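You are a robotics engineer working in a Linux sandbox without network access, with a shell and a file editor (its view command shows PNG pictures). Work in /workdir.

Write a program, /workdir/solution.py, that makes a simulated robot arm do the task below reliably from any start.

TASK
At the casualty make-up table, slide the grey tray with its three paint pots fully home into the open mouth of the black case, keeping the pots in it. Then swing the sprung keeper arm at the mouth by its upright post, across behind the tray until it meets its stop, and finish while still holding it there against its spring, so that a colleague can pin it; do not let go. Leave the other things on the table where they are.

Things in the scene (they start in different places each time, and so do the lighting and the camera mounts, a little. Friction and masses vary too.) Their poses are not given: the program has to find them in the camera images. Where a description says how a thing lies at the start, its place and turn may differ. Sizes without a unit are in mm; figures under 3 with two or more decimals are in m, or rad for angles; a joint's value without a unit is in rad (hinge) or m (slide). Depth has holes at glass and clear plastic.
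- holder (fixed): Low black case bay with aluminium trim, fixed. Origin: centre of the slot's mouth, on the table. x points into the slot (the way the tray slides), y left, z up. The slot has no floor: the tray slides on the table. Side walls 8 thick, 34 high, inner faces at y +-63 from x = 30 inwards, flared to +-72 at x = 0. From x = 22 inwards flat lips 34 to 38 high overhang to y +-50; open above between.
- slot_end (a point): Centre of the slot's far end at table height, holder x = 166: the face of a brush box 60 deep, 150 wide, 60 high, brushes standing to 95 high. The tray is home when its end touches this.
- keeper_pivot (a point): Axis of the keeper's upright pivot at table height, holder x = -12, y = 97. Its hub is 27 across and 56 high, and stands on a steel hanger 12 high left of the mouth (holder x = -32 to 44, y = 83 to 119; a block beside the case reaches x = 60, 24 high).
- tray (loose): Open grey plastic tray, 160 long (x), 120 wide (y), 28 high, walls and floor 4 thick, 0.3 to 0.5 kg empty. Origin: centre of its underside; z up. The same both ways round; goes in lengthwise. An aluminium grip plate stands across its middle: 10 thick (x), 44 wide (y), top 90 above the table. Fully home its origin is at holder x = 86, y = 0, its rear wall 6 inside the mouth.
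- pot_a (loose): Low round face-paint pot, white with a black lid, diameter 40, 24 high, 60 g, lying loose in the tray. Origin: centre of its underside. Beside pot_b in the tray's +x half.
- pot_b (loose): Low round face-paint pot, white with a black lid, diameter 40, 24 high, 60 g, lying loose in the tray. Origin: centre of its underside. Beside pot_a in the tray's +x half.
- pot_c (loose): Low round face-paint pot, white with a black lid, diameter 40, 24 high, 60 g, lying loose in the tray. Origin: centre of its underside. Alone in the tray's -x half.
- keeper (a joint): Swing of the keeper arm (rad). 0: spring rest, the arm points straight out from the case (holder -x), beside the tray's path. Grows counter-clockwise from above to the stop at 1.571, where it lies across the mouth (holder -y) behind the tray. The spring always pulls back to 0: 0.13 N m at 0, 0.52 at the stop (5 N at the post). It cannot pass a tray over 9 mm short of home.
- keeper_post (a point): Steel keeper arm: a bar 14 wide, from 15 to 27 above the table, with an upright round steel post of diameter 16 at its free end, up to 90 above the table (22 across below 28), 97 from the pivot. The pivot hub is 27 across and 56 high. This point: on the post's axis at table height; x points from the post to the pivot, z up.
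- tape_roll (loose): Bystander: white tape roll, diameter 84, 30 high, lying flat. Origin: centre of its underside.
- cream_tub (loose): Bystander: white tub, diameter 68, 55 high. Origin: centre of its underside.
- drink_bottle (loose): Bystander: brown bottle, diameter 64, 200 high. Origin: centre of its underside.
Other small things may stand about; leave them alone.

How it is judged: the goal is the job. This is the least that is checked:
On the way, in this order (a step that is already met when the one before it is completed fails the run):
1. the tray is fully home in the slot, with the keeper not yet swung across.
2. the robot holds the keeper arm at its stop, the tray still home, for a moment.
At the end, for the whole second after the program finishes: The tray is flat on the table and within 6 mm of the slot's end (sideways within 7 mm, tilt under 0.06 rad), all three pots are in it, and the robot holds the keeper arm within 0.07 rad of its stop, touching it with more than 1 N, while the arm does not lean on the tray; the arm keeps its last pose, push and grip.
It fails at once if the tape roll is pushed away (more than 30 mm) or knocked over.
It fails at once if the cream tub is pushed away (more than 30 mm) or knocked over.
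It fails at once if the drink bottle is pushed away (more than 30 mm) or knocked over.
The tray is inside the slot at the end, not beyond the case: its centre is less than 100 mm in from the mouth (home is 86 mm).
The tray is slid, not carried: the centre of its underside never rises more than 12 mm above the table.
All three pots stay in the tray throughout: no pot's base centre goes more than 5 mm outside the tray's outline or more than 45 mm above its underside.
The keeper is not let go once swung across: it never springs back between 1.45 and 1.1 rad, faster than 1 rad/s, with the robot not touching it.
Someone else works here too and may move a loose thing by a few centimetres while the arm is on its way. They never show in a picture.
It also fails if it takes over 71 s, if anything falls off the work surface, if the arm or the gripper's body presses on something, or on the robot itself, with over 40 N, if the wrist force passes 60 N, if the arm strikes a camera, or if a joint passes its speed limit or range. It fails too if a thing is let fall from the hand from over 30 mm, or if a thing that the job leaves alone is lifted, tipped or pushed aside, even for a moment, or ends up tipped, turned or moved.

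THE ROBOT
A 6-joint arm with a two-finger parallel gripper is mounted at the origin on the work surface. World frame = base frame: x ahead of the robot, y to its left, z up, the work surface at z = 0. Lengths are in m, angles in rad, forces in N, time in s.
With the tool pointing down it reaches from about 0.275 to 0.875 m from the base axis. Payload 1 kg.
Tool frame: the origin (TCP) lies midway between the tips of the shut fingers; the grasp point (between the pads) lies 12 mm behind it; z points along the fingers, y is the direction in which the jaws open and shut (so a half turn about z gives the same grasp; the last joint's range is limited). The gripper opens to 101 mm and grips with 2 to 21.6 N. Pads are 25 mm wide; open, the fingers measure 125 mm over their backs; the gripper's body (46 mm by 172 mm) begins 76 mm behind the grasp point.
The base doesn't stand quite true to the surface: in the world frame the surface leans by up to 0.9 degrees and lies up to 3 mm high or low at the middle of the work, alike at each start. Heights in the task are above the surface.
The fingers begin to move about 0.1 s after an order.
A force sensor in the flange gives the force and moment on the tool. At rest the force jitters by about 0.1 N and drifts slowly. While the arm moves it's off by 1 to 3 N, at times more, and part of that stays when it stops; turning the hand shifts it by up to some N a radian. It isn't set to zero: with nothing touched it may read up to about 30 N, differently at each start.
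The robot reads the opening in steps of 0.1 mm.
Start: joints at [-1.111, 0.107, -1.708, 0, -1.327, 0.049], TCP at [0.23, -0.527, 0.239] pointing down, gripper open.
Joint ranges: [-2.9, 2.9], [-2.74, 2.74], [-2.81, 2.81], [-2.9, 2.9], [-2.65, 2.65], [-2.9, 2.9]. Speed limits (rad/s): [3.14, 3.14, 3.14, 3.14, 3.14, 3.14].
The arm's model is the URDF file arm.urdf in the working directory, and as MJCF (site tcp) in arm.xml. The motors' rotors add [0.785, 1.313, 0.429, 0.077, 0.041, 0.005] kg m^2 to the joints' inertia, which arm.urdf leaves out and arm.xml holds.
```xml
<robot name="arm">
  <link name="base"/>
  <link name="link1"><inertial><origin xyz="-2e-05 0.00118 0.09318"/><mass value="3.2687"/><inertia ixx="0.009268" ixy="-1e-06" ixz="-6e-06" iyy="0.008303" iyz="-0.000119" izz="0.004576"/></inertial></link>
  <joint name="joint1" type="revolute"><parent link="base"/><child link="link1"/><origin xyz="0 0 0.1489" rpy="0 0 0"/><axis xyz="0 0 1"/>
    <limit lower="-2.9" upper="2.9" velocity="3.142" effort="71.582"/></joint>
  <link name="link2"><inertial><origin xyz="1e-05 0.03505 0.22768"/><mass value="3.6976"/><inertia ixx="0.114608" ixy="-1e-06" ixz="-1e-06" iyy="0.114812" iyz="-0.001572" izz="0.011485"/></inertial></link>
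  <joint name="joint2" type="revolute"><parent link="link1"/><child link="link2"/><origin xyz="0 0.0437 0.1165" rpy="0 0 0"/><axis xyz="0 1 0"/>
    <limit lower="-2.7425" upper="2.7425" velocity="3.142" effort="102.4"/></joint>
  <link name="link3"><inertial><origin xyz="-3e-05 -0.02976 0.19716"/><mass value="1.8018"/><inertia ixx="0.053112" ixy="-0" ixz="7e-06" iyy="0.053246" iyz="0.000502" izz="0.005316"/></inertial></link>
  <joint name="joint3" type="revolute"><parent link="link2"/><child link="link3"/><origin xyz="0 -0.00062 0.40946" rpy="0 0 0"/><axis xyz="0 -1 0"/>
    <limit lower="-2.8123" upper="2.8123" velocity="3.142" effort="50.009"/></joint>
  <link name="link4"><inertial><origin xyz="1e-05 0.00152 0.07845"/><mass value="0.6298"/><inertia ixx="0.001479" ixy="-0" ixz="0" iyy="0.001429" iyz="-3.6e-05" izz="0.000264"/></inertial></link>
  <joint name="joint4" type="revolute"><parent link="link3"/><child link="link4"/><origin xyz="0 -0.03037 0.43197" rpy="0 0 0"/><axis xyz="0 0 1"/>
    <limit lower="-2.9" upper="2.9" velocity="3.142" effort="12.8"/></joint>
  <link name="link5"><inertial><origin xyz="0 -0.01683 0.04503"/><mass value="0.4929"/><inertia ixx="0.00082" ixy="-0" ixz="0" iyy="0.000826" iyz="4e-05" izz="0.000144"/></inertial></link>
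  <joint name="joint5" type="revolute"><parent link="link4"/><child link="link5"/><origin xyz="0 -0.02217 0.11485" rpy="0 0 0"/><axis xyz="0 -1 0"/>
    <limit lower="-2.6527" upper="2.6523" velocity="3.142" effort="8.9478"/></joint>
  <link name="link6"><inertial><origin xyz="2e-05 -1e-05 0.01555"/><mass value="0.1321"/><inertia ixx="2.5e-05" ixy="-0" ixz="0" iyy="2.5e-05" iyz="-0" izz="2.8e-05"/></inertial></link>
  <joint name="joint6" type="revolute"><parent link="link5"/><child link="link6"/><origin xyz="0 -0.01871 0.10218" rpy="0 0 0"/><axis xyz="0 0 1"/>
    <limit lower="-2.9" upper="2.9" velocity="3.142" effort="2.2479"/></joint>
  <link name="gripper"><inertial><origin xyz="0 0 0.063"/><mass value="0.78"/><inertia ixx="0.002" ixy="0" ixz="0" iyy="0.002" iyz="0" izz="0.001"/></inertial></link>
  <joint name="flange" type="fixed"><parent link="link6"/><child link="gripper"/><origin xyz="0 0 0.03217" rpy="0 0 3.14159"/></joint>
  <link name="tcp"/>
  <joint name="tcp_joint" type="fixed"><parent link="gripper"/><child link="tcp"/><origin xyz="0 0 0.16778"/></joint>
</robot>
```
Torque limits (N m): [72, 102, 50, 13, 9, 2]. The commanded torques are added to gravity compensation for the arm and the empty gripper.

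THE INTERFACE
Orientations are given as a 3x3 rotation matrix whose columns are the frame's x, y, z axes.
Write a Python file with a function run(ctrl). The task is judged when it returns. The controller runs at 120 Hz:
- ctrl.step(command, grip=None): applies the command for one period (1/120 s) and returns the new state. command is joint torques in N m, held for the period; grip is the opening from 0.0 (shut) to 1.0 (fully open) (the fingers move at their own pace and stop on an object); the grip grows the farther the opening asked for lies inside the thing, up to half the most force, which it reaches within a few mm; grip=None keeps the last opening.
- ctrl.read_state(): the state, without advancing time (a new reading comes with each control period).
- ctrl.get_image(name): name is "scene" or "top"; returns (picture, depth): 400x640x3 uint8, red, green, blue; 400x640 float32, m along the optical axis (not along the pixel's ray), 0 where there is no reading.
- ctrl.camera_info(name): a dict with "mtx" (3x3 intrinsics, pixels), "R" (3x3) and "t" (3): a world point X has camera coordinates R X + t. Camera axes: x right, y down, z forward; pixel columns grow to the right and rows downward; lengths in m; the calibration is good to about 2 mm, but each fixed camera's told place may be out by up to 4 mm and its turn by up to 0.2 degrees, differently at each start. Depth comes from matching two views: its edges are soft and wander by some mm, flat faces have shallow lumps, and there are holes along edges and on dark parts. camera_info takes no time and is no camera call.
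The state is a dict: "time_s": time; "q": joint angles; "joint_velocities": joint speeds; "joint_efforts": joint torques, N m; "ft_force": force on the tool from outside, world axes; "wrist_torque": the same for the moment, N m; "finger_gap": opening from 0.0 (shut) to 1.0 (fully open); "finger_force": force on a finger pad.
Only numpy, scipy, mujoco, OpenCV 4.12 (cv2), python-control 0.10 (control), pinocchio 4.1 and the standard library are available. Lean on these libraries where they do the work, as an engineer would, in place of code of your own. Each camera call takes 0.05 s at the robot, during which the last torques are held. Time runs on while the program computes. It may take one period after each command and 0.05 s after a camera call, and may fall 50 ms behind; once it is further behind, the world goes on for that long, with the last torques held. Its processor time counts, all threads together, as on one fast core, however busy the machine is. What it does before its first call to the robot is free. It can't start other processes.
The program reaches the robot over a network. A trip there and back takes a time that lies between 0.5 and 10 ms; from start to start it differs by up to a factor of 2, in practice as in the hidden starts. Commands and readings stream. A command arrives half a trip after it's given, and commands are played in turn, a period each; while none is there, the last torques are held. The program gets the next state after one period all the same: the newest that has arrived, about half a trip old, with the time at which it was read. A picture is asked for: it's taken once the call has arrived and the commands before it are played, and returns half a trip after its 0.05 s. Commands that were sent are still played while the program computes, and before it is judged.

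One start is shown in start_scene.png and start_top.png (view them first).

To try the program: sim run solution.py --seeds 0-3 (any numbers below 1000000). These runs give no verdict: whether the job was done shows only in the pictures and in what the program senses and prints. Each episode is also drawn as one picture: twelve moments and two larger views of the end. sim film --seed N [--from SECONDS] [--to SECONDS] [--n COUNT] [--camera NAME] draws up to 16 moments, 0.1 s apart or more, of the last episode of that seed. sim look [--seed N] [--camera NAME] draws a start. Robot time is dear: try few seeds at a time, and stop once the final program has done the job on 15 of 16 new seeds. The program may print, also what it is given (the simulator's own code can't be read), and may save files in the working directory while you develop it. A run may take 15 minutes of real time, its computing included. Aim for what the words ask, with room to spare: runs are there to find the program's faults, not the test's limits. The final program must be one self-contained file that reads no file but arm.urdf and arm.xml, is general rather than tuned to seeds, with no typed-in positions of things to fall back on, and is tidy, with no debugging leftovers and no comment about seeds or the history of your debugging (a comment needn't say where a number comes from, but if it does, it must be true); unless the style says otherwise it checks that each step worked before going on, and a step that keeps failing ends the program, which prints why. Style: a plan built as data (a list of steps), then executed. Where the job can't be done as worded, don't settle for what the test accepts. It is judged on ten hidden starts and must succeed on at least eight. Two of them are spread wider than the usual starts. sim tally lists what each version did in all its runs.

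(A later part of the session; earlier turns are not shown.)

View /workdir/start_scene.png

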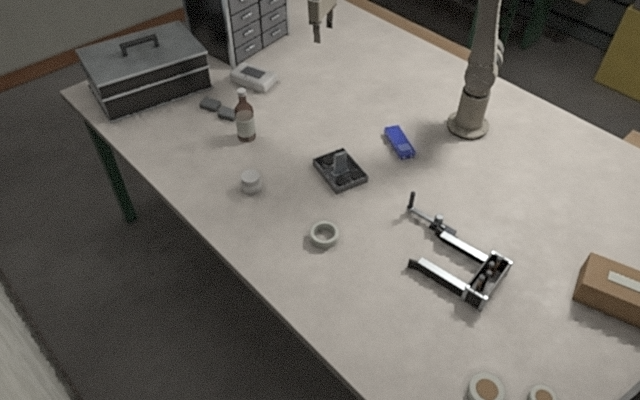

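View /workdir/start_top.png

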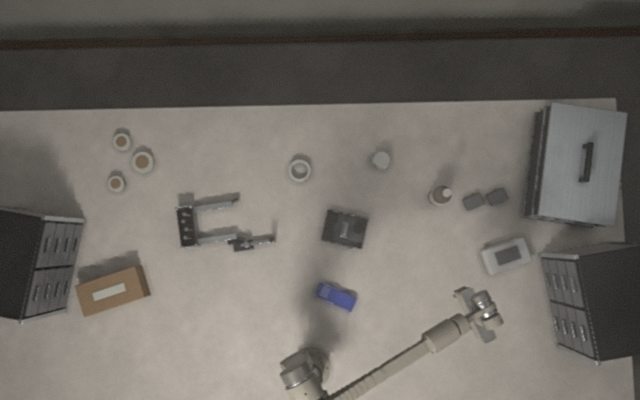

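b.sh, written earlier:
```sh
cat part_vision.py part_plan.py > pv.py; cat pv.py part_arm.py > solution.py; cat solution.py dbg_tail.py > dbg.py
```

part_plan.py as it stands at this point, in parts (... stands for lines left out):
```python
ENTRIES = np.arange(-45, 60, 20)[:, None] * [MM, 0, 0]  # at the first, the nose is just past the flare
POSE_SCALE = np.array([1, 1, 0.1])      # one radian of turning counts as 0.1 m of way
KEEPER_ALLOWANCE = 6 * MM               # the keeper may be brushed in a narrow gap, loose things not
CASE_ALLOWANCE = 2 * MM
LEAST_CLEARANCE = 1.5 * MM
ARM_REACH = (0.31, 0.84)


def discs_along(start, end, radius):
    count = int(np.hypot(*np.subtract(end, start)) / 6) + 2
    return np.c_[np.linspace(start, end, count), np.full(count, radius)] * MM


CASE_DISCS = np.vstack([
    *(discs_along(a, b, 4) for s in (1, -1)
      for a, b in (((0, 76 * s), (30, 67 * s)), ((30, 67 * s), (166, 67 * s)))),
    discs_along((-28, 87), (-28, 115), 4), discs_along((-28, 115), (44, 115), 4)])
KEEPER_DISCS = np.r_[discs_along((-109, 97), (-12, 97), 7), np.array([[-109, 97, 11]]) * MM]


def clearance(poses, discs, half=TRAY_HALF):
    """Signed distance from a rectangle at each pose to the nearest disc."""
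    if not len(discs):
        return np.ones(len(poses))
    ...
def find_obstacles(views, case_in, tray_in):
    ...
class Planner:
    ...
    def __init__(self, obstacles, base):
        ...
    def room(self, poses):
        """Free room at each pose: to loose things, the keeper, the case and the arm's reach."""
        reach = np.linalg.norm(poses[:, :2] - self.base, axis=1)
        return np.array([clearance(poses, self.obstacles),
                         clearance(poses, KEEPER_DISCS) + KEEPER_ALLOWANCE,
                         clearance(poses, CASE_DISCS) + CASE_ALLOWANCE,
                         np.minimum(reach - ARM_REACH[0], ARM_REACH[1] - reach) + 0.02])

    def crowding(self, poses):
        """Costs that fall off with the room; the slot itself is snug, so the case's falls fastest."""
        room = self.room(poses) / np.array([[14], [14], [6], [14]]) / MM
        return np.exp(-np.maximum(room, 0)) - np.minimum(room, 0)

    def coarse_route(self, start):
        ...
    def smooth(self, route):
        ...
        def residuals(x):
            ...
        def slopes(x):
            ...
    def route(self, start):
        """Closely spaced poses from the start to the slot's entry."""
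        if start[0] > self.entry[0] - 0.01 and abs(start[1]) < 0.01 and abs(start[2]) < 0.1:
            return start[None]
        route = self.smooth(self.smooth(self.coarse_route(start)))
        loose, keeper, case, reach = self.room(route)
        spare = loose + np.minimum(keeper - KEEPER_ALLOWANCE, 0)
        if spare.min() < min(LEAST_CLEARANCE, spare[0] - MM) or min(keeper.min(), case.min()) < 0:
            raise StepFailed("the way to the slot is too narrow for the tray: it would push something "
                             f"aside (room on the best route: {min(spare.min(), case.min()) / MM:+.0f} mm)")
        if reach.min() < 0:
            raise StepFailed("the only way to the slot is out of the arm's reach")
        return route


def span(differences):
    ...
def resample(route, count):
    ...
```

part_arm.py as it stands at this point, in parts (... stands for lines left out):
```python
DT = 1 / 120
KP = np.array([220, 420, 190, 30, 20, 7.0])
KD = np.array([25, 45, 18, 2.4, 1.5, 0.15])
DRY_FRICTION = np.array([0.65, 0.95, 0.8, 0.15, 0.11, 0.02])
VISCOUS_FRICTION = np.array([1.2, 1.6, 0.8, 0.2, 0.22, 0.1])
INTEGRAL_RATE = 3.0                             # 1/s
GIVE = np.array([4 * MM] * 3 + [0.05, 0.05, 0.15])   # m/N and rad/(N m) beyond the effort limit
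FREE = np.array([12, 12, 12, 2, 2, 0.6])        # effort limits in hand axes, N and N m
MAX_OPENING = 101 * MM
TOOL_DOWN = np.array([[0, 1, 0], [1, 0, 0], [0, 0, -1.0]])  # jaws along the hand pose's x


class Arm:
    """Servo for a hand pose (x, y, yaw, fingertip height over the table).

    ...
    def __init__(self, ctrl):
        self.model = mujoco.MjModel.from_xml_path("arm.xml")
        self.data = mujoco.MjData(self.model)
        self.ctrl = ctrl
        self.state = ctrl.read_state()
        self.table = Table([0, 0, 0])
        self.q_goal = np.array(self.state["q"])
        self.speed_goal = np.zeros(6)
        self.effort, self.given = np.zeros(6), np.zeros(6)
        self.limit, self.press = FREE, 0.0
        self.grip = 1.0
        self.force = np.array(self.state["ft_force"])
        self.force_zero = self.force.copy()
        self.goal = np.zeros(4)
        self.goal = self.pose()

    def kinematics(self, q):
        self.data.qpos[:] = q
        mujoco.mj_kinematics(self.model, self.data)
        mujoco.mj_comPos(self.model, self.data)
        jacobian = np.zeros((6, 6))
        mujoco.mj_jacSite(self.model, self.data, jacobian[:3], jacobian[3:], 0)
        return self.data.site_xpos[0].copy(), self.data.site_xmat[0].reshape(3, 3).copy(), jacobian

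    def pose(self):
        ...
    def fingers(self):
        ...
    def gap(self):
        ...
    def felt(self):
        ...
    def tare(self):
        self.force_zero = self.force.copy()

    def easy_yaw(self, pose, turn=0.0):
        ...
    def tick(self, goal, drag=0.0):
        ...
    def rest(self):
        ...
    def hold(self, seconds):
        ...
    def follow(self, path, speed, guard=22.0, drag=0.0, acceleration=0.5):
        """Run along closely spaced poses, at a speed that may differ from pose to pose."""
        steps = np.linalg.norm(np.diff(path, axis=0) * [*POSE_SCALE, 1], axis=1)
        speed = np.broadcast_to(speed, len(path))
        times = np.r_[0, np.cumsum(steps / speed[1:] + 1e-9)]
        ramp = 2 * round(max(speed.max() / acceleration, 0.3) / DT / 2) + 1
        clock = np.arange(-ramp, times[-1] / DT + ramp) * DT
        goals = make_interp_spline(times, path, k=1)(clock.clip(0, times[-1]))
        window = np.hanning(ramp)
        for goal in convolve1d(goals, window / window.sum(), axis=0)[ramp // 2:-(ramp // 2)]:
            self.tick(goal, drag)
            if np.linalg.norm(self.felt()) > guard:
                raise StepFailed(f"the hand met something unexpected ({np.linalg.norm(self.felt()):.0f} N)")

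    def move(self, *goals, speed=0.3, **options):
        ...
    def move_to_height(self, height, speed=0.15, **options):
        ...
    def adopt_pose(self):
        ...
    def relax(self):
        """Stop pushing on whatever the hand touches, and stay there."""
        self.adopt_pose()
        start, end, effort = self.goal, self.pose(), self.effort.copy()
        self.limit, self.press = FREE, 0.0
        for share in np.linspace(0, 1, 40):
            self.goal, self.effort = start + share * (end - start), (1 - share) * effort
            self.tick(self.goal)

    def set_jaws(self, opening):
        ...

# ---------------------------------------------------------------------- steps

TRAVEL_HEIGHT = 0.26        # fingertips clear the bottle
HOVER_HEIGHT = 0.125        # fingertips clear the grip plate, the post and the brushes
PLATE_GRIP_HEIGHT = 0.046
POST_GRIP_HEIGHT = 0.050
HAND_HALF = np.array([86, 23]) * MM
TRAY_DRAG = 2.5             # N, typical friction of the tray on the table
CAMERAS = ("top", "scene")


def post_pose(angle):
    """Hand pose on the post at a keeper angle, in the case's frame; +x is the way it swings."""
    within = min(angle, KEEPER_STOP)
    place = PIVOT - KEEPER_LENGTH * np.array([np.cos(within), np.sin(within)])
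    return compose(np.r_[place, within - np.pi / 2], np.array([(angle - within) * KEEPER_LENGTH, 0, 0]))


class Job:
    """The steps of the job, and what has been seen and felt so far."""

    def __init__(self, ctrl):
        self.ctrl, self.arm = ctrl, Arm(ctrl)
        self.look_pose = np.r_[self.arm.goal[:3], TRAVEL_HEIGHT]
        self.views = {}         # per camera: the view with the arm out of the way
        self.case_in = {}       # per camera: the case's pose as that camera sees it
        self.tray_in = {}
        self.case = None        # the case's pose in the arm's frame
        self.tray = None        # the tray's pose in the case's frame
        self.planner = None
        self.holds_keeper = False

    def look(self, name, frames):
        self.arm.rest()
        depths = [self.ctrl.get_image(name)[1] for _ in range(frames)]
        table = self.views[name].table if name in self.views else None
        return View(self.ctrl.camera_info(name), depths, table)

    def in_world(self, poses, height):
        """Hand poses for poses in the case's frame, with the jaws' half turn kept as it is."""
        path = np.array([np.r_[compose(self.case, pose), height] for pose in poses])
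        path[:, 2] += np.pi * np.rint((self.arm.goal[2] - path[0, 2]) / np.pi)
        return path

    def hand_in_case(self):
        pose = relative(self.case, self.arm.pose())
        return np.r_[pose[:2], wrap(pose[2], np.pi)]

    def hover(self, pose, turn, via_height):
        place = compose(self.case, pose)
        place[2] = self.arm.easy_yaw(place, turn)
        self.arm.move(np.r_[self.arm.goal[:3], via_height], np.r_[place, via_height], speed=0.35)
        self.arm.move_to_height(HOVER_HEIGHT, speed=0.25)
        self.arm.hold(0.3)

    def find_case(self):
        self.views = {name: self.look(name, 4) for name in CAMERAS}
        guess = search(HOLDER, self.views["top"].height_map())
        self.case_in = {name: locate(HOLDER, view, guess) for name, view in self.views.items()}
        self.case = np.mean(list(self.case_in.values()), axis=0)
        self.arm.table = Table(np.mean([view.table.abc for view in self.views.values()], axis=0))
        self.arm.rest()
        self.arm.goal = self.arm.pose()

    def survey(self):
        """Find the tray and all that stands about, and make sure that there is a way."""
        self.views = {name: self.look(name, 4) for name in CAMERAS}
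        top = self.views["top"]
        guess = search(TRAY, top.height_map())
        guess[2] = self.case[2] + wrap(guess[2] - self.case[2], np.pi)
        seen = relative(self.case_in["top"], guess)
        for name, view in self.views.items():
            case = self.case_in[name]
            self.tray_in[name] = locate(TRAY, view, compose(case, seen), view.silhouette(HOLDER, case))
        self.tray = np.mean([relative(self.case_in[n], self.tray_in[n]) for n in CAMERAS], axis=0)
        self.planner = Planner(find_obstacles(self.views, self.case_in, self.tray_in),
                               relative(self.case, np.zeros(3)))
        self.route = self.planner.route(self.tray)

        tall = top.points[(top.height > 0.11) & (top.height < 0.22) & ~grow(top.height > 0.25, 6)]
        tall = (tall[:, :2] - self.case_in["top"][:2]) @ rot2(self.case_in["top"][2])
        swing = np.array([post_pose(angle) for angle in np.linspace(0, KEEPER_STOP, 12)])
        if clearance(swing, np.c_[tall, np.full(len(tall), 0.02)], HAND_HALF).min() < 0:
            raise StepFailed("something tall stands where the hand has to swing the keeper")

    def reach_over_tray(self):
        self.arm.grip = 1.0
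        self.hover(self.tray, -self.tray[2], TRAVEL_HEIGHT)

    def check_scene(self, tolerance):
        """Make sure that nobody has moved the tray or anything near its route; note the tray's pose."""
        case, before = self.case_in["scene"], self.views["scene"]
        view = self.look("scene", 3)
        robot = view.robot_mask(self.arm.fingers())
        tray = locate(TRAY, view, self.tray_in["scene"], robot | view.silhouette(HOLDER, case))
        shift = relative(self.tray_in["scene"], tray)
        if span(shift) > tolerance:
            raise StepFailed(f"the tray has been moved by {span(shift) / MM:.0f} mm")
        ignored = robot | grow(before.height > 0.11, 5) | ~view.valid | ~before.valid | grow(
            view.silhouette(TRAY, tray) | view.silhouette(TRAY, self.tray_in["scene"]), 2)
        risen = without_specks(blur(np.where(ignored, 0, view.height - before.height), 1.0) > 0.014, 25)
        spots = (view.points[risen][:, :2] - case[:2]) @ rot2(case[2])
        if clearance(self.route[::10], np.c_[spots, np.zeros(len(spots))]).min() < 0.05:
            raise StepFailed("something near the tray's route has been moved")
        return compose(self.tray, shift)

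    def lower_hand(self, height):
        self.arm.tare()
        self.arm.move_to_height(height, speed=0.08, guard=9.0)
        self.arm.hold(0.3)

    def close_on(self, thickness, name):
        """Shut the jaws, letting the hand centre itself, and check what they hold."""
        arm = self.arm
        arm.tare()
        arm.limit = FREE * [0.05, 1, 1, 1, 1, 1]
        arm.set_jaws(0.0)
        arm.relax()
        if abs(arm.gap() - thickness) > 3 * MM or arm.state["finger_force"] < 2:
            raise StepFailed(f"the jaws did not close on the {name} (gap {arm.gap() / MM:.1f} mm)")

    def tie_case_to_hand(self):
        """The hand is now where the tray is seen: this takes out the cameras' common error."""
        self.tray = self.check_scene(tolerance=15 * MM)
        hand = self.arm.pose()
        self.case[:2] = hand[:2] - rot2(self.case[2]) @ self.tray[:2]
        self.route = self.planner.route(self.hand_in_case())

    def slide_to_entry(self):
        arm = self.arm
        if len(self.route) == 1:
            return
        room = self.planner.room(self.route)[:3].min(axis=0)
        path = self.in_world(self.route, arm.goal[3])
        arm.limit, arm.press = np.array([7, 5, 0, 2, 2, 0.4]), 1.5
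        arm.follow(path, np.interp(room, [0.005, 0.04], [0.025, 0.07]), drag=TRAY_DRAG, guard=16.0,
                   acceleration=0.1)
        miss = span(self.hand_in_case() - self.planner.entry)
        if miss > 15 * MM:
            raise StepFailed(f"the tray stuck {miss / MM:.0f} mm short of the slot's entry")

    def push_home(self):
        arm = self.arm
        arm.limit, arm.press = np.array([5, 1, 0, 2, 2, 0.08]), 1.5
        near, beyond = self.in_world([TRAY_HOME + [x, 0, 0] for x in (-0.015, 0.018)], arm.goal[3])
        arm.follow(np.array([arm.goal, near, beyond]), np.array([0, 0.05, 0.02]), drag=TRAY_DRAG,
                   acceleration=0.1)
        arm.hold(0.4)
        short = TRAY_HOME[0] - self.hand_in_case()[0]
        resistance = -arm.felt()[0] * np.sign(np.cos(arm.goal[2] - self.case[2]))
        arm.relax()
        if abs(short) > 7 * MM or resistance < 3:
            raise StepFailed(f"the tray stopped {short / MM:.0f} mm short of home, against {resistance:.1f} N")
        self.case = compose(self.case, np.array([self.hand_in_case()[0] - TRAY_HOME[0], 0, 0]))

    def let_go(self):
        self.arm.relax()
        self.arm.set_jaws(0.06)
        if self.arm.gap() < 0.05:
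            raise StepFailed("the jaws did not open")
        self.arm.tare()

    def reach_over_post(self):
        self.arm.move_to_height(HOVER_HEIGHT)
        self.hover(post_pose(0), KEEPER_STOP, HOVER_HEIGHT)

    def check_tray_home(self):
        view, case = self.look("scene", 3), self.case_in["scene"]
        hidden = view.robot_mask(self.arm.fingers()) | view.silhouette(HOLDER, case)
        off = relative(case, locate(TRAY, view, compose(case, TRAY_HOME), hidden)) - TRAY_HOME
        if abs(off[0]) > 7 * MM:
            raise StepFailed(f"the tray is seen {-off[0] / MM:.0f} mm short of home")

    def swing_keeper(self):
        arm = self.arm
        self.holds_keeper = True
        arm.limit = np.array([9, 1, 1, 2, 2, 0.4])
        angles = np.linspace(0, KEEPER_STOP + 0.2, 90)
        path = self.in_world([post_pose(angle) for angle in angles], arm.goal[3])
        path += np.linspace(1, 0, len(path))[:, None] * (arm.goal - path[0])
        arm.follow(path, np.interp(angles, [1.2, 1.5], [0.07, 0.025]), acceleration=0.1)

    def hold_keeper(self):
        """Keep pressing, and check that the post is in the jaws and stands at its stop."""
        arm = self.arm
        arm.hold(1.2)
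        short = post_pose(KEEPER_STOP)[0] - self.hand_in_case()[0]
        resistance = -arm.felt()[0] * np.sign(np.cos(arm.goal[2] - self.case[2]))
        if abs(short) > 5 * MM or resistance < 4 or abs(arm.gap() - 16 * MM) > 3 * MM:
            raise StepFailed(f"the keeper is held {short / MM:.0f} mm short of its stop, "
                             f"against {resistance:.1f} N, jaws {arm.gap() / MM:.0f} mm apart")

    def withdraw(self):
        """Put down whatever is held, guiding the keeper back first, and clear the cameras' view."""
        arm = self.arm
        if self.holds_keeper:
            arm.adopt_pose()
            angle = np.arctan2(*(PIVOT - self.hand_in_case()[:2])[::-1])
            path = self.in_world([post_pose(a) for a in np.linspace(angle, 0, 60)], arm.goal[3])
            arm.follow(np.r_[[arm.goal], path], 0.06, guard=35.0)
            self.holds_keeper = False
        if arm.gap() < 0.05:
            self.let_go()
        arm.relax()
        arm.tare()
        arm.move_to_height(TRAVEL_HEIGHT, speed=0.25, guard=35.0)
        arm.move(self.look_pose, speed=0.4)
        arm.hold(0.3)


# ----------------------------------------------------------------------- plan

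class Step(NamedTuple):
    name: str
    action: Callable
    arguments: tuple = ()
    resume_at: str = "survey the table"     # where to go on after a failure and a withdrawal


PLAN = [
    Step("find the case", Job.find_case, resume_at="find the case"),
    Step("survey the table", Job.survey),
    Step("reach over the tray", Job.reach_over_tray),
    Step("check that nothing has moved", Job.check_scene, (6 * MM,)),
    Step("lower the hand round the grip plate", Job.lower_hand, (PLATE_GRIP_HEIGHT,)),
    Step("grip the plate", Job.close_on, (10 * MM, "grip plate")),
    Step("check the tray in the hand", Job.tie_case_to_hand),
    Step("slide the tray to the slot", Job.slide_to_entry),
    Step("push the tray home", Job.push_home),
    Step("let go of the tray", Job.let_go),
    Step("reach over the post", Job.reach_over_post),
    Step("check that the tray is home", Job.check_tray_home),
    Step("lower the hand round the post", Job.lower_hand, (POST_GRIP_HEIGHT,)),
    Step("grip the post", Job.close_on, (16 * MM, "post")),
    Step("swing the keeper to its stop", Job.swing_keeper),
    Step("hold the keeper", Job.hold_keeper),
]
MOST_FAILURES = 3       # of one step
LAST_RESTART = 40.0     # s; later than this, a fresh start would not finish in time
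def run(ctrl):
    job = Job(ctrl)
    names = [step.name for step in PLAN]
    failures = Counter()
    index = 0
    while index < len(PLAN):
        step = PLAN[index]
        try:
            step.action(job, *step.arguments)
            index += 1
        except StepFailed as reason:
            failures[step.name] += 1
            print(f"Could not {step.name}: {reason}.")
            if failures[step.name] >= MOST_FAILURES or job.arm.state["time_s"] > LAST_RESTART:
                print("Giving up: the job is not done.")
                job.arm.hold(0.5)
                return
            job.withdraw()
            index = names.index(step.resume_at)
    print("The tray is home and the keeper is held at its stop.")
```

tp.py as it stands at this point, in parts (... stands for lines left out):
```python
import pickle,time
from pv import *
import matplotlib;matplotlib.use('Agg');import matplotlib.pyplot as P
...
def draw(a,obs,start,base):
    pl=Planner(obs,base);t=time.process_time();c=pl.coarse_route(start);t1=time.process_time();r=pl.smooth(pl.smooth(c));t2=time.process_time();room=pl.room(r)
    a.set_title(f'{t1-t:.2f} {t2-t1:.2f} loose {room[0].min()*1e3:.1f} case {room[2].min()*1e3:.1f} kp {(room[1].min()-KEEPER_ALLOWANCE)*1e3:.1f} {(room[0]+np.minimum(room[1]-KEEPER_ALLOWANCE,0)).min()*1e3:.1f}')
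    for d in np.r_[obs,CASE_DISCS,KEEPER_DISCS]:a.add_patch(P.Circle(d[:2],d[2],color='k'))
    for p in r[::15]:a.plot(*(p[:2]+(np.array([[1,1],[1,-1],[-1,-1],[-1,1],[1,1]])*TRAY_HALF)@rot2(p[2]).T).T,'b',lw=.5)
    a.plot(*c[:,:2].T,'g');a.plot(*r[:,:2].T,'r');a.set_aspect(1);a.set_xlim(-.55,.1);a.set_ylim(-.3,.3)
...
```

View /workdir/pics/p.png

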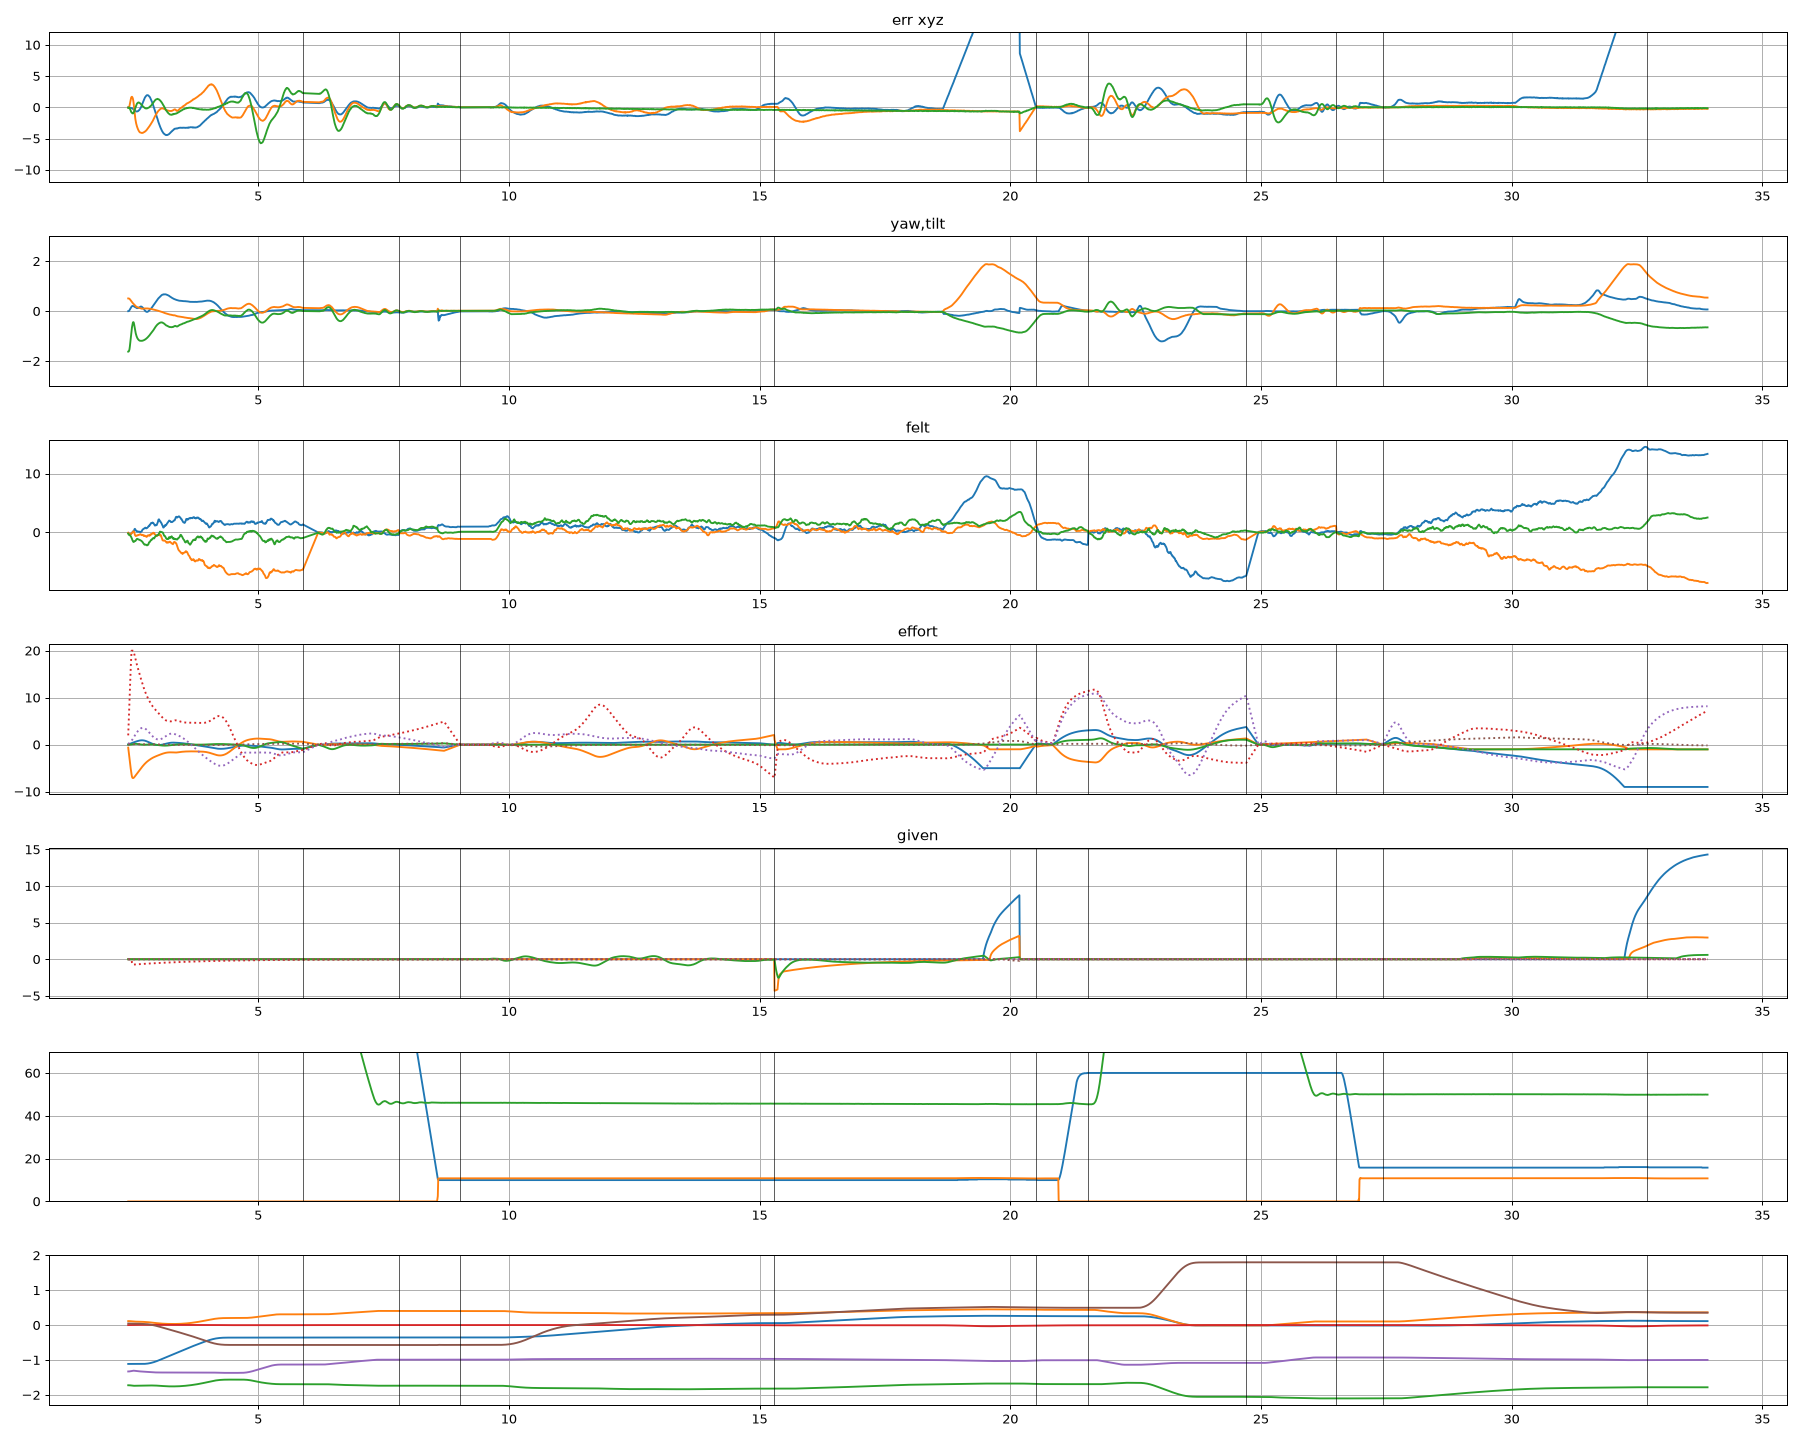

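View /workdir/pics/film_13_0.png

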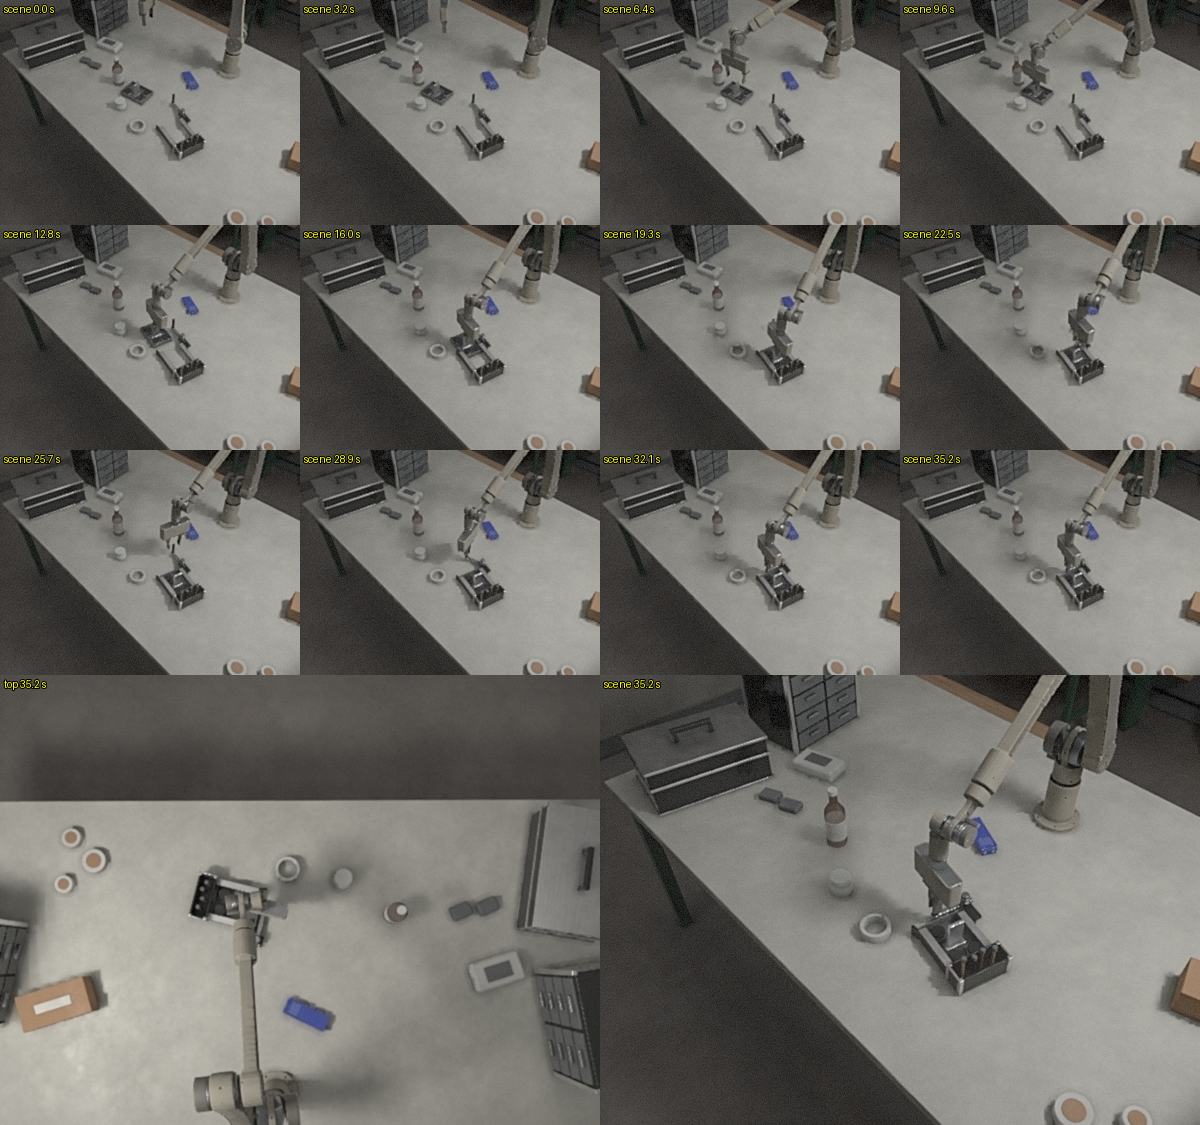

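```bash
cd /workdir; python3 - <<'E'
def rep(s,a,b):
    assert a in s,a
    return s.replace(a,b)
s=open('part_plan.py').read()
a=s.index('CASE_DISCS = ');b=s.index('KEEPER_DISCS =')
s=s[:a]+'''LEFT_WALL = np.r_[discs_along((0, 76), (30, 67), 4), discs_along((30, 67), (166, 67), 4)]
HANGER = np.r_[discs_along((-28, 87), (-28, 115), 4), discs_along((-28, 115), (44, 115), 4)]
CASE_SIDES = (np.r_[LEFT_WALL, HANGER], LEFT_WALL * [1, -1, 1])
'''+s[b:]
s=rep(s,"clearance(poses, CASE_DISCS) + CASE_ALLOWANCE,","*(clearance(poses, side) + CASE_ALLOWANCE for side in CASE_SIDES),")
s=rep(s,"[[14], [14], [6], [14]]","[[14], [14], [7], [7], [14]]")
s=rep(s,"the keeper, the case and the arm's reach","the keeper, the case's two sides, the arm's reach")
s=rep(s,"loose, keeper, case, reach = self.room(route)","loose, keeper, left, right, reach = self.room(route)\n        case = np.minimum(left, right)")
s=rep(s,"min(keeper.min(), case.min()) < 0","min(keeper.min(), case.min()) < -MM")
open('part_plan.py','w').write(s)
s=open('part_arm.py').read()
s=rep(s,"self.planner.room(self.route)[:3]","self.planner.room(self.route)[:4]")
s=rep(s,'''        self.force_zero = self.force.copy()
        self.goal = np.zeros(4)
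        self.goal = self.pose()
''','''        self.goal = np.zeros(4)
        self.use_table(Table([0, 0, 0]))
        self.tare()

    def use_table(self, table):
        """Count poses from this table; the hand stays where it is and comes upright gently."""
        self.table = table
        self.goal = self.pose()
        hand = table.frame(self.goal)[1]
        tool = self.kinematics(self.state["q"])[1]
        self.given[3:] = Rotation.from_matrix(hand.T @ tool @ TOOL_DOWN.T).as_rotvec()
''')
s=rep(s,"        self.table = Table([0, 0, 0])\n","")
s=rep(s,'''        self.force_zero = self.force.copy()

    def easy''','''        self.force_zero, self.tare_yaw = self.force.copy(), self.goal[2]

    def limit_effort(self, limit, press=0.0):
        self.limit, self.press = np.asarray(limit, float), press
        self.effort = self.effort.clip(-self.limit, self.limit)

    def easy''')
s=rep(s,'''        self.arm.table = Table(np.mean([view.table.abc for view in self.views.values()], axis=0))
        self.arm.rest()
        self.arm.goal = self.arm.pose()
''','''        self.arm.use_table(Table(np.mean([view.table.abc for view in self.views.values()], axis=0)))
''')
s=rep(s,"        times = np.r_[0, np.cumsum(steps / speed[1:] + 1e-9)]","        lasts = np.maximum(steps / speed[1:], np.abs(np.diff(path[:, 2])) / TURN_SPEED)\n        times = np.r_[0, np.cumsum(lasts + 1e-9)]")
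s=rep(s,"np.linalg.norm(self.felt()) > guard:","np.linalg.norm(self.felt()) > guard + SENSOR_SHIFT * abs(goal[2] - self.tare_yaw):")
s=rep(s,"MAX_OPENING =","TURN_SPEED = 1.3                                # rad/s\nSENSOR_SHIFT = 8.0                              # N/rad, allowed for the force offset as the hand turns\nMAX_OPENING =")
s=rep(s,"        self.limit, self.press = FREE, 0.0\n        for share","        self.limit_effort(FREE)\n        for share")
s=rep(s,"arm.limit = FREE * [0.05, 1, 1, 1, 1, 1]","arm.limit_effort(FREE * [0.05, 1, 1, 1, 1, 1])")
s=rep(s,"arm.limit, arm.press = np.array([7, 5, 0, 2, 2, 0.4]), 1.5","arm.tare()\n        arm.limit_effort([6, 3.5, 0, 2, 2, 0.4], press=1.5)")
s=rep(s,"arm.limit, arm.press = np.array([5, 1, 0, 2, 2, 0.08]), 1.5","arm.tare()\n        arm.limit_effort([5, 1.5, 0, 2, 2, 0.08], press=1.5)")
s=rep(s,'''        arm.limit = np.array([9, 1, 1, 2, 2, 0.4])
        angles = np.linspace(0, KEEPER_STOP + 0.2, 90)
        path = self.in_world([post_pose(angle) for angle in angles], arm.goal[3])
        path += np.linspace(1, 0, len(path))[:, None] * (arm.goal - path[0])
        arm.follow(path, np.interp(angles, [1.2, 1.5], [0.07, 0.025]), acceleration=0.1)
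''','''        arm.limit_effort([8, 1.5, 1, 2, 2, 0.4])
        path = self.in_world([post_pose(a) for a in np.linspace(0, KEEPER_STOP - 0.03, 80)], arm.goal[3])
        path += np.linspace(1, 0, len(path))[:, None] * (arm.goal - path[0])
        arm.follow(path, 0.07, acceleration=0.1)
        self.check_grip(POST_DIAMETER, "post")
''')
s=rep(s,'''        """Keep pressing, and check that the post is in the jaws and stands at its stop."""
        arm = self.arm
        arm.hold(1.2)
''','''        """Press on to the stop: the hand must stall there, with a force above the spring's."""
        arm = self.arm
        arm.hold(0.2)
        arm.tare()
        arm.move(*self.in_world([post_pose(KEEPER_STOP + 0.18)], arm.goal[3]), speed=0.02)
        arm.hold(1.5)
        self.check_grip(POST_DIAMETER, "post")
''')
s=rep(s,'''        if abs(short) > 5 * MM or resistance < 4 or abs(arm.gap() - 16 * MM) > 3 * MM:
            raise StepFailed(f"the keeper is held {short / MM:.0f} mm short of its stop, "
                             f"against {resistance:.1f} N, jaws {arm.gap() / MM:.0f} mm apart")
''','''        if abs(short) > 6 * MM or resistance < 1.5:
            raise StepFailed(f"the post is {short / MM:.0f} mm short of its stop, against {resistance:.1f} N")
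''')
s=s.replace("resistance = -arm.felt()[0] * np.sign(np.cos(arm.goal[2] - self.case[2]))","resistance = self.resistance()")
s=rep(s,'''    def hover(''','''    def resistance(self):
        """Force against the hand, out of the slot, since the last tare."""
        return -(rot2(self.arm.goal[2] - self.case[2]) @ self.arm.felt()[:2])[0]

    def check_grip(self, thickness, name):
        if abs(self.arm.gap() - thickness) > 3 * MM or self.arm.state["finger_force"] < 2:
            raise StepFailed(f"the jaws do not hold the {name} (gap {self.arm.gap() / MM:.1f} mm)")

    def hover(''')
s=rep(s,'''        if abs(arm.gap() - thickness) > 3 * MM or arm.state["finger_force"] < 2:
            raise StepFailed(f"the jaws did not close on the {name} (gap {arm.gap() / MM:.1f} mm)")
''','''        self.check_grip(thickness, name)
''')
s=rep(s,"(10 * MM, \"grip","(PLATE_THICKNESS, \"grip");s=rep(s,"(16 * MM, \"post","(POST_DIAMETER, \"post")
s=rep(s,"HAND_HALF =","PLATE_THICKNESS = 10 * MM\nPOST_DIAMETER = 16 * MM\nHAND_HALF =")
s=rep(s,"        place = compose(self.case, pose)\n","        self.arm.tare()\n        place = compose(self.case, pose)\n")
s=rep(s,'''            job.withdraw()
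''','''            try:
                job.withdraw()
            except StepFailed as obstruction:
                print(f"Could not withdraw: {obstruction}. Giving up: the job is not done.")
                job.arm.hold(0.5)
                return
''')
open('part_arm.py','w').write(s)
E
sed -i 's/obs,CASE_DISCS,/obs,CASE_SIDES[0],CASE_SIDES[1],/' tp.py; sh b.sh; OMP_NUM_THREADS=1 python3 tp.py >/dev/null; sim run dbg.py --seeds 2-5
```

View /workdir/pics/p.png

```text
seed 2: ran (36.14 s, 1.83 s of it while the program computed)
  peaks (forces smoothed over 0.04 s; joint_speed as a share of its limit): {'wrist_N': 13.28, 'joint_speed': 0.36}
  printed:
    0.2 find the case: case [577.1, 122.4, 78.7] d [-9.6, 7.4, -0.3]
    1.2 survey the table: tray [-279.8, -115.0, -8.2] room [ 49.2  29.9   5.    4.9 201.6]
          fit tray [1.8, 0.7, -0.5] 0.98
    9.0 grip the plate: hand [-280.3, -115.1, -8.2] felt [ 0.5 -0.   0.3] gap 10.0 ff 10.8 case [577.1, 122.4, 78.7]
          fit tray [2.7, 0.1, 0.6] 0.98
    9.0 check the tray i: hand [-277.1, -115.3, -8.2] felt [ 0.5 -0.   0.3] gap 10.0 ff 10.8 case [576.2, 119.3, 78.7]
    15.3 slide the tray t: hand [-45.5, -0.7, 0.1] felt [-1.1 -0.2  0.6] gap 10.0 ff 10.8 case [576.2, 119.3, 78.7]
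    20.6 push the tray ho: hand [86.0, 0.4, -0.2] felt [ 2.9  0.5 -0.9] gap 10.1 ff 10.7 case [576.1, 118.7, 78.7]
    21.6 let go of the tr: hand [86.0, 0.4, -0.2] felt [0. 0. 0.] gap 60.0 ff 0.0 case [576.1, 118.7, 78.7]
          fit tray [-0.8, -4.8, 3.7] 1.0
    28.0 grip the post: hand [-109.1, 99.6, 89.6] felt [ 0.4 -1.4  0.3] gap 15.8 ff 10.8 case [576.1, 118.7, 78.7]
    31.8 swing the keeper: hand [-16.6, 2.3, -1.6] felt [ 1.7 -1.7  1.3] gap 15.8 ff 10.8 case [576.1, 118.7, 78.7]
    34.8 hold the keeper: hand [-11.3, 2.1, 0.1] felt [ 9.4 -0.6  0.4] gap 15.8 ff 10.8 case [576.1, 118.7, 78.7]
    The tray is home and the keeper is held at its stop.
    log 88732
seed 3: ran (38.44 s, 2.61 s of it while the program computed)
  peaks (forces smoothed over 0.04 s; joint_speed as a share of its limit): {'wrist_N': 13.26, 'joint_speed': 0.34}
  printed:
    0.3 find the case: case [617.5, 141.5, 92.2] d [-1.1, 6.7, -0.3]
    1.7 survey the table: tray [-340.2, 200.6, -18.1] room [ 58.5  32.    4.8   5.  186.9]
          fit tray [0.5, -0.4, 0.9] 0.99
    9.3 grip the plate: hand [-338.9, 200.0, -18.1] felt [-1.1 -0.1 -0.5] gap 10.0 ff 10.8 case [617.5, 141.5, 92.2]
          fit tray [-0.8, -0.5, -0.6] 0.97
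    9.3 check the tray i: hand [-341.1, 200.4, -18.1] felt [-1.1 -0.1 -0.5] gap 10.0 ff 10.8 case [617.9, 143.7, 92.2]
    17.7 slide the tray t: hand [-45.5, -0.2, 0.1] felt [ 1.  -0.9  2.8] gap 10.0 ff 10.8 case [617.9, 143.7, 92.2]
    22.9 push the tray ho: hand [86.0, 0.1, 0.2] felt [ 2.1  0.5 -2.5] gap 10.1 ff 10.7 case [617.8, 144.4, 92.2]
    23.9 let go of the tr: hand [86.0, 0.0, 0.2] felt [0. 0. 0.] gap 60.0 ff 0.0 case [617.8, 144.4, 92.2]
          fit tray [-1.9, -0.8, 0.8] 0.99
    30.3 grip the post: hand [-109.1, 96.8, -90.0] felt [-0.8 -0.2  0.1] gap 15.8 ff 10.8 case [617.8, 144.4, 92.2]
    34.1 swing the keeper: hand [-16.9, 0.3, -1.7] felt [ 3.9 -0.4  0.2] gap 15.8 ff 10.8 case [617.8, 144.4, 92.2]
    37.1 hold the keeper: hand [-11.4, 0.1, 0.1] felt [6.4 0.  0.1] gap 15.8 ff 10.8 case [617.8, 144.4, 92.2]
    The tray is home and the keeper is held at its stop.
    log 69703
seed 4: ran (36.86 s, 2.57 s of it while the program computed)
  peaks (forces smoothed over 0.04 s; joint_speed as a share of its limit): {'wrist_N': 13.83, 'joint_speed': 0.35}
  printed:
    0.2 find the case: case [663.3, 6.8, 78.0] d [3.6, 7.2, 0.8]
    1.5 survey the table: tray [-330.9, 51.0, -4.9] room [ 45.7  29.5   5.    4.9 200.5]
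          fit tray [0.1, 0.3, -0.2] 0.99
    9.2 grip the plate: hand [-331.1, 51.0, -4.5] felt [2.  0.1 0. ] gap 10.0 ff 10.8 case [663.3, 6.8, 78.0]
          fit tray [2.0, 0.9, -1.8] 0.98
    9.2 check the tray i: hand [-328.9, 51.7, -4.5] felt [2.  0.1 0. ] gap 10.0 ff 10.8 case [663.5, 4.4, 78.0]
    16.1 slide the tray t: hand [-45.5, -0.1, 0.1] felt [-0.4 -0.1  1.1] gap 10.0 ff 10.8 case [663.5, 4.4, 78.0]
    21.3 push the tray ho: hand [86.0, 0.4, 0.1] felt [ 2.  -0.5 -0.7] gap 10.1 ff 10.8 case [663.9, 6.1, 78.0]
    22.3 let go of the tr: hand [86.0, 0.4, 0.1] felt [0. 0. 0.] gap 60.0 ff 0.0 case [663.9, 6.1, 78.0]
          fit tray [-1.3, -0.3, 0.3] 0.99
    28.7 grip the post: hand [-109.1, 96.7, -90.0] felt [-0.4  0.3 -0.2] gap 15.8 ff 10.8 case [663.9, 6.1, 78.0]
    32.5 swing the keeper: hand [-17.3, -0.3, -1.6] felt [ 5.6  3.5 -0.4] gap 15.8 ff 10.8 case [663.9, 6.1, 78.0]
    35.5 hold the keeper: hand [-11.4, -0.5, 0.1] felt [6.8 0.7 1.1] gap 15.8 ff 10.8 case [663.9, 6.1, 78.0]
    The tray is home and the keeper is held at its stop.
    log 70889
seed 5: ran (36.99 s, 2.26 s of it while the program computed)
  peaks (forces smoothed over 0.04 s; joint_speed as a share of its limit): {'wrist_N': 12.68, 'joint_speed': 0.34}
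  printed:
    0.3 find the case: case [555.7, 58.1, 83.7] d [0.9, -0.2, 0.3]
    1.5 survey the table: tray [-351.4, 93.8, -15.9] room [ 79.3  27.4   5.    4.9 218.4]
          fit tray [-1.5, 0.5, -0.4] 0.97
    8.7 grip the plate: hand [-351.1, 93.5, -15.7] felt [-0.4  0.2 -0.2] gap 10.0 ff 10.8 case [555.7, 58.1, 83.7]
          fit tray [0.3, -0.4, 0.4] 0.96
    8.7 check the tray i: hand [-351.2, 93.3, -15.7] felt [-0.4  0.2 -0.2] gap 10.0 ff 10.8 case [555.6, 58.1, 83.7]
    16.2 slide the tray t: hand [-45.4, -0.1, -0.1] felt [ 0.9 -0.8  0.8] gap 10.0 ff 10.8 case [555.6, 58.1, 83.7]
    21.4 push the tray ho: hand [86.0, 0.1, 0.2] felt [ 2.5  1.4 -0.3] gap 10.1 ff 10.8 case [555.6, 58.3, 83.7]
    22.5 let go of the tr: hand [86.1, 0.3, 0.3] felt [0. 0. 0.] gap 60.0 ff 0.0 case [555.6, 58.3, 83.7]
          fit tray [-0.7, 1.0, 3.4] 1.0
    28.8 grip the post: hand [-109.1, 97.1, -90.0] felt [ 0.3 -0.2  0.6] gap 15.8 ff 10.8 case [555.6, 58.3, 83.7]
    32.6 swing the keeper: hand [-16.2, 0.7, -1.8] felt [ 5.9 -2.1  1.6] gap 15.8 ff 10.8 case [555.6, 58.3, 83.7]
    35.7 hold the keeper: hand [-11.4, 0.7, 0.2] felt [ 6.7 -0.2  0.5] gap 15.8 ff 10.8 case [555.6, 58.3, 83.7]
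    The tray is home and the keeper is held at its stop.
    log 66774
seed 2 drawn, picture: /workdir/pics/film_17_2.png
seed 3 drawn, picture: /workdir/pics/film_17_3.png
seed 4 drawn, picture: /workdir/pics/film_17_4.png
seed 5 drawn, picture: /workdir/pics/film_17_5.png
4 run
```

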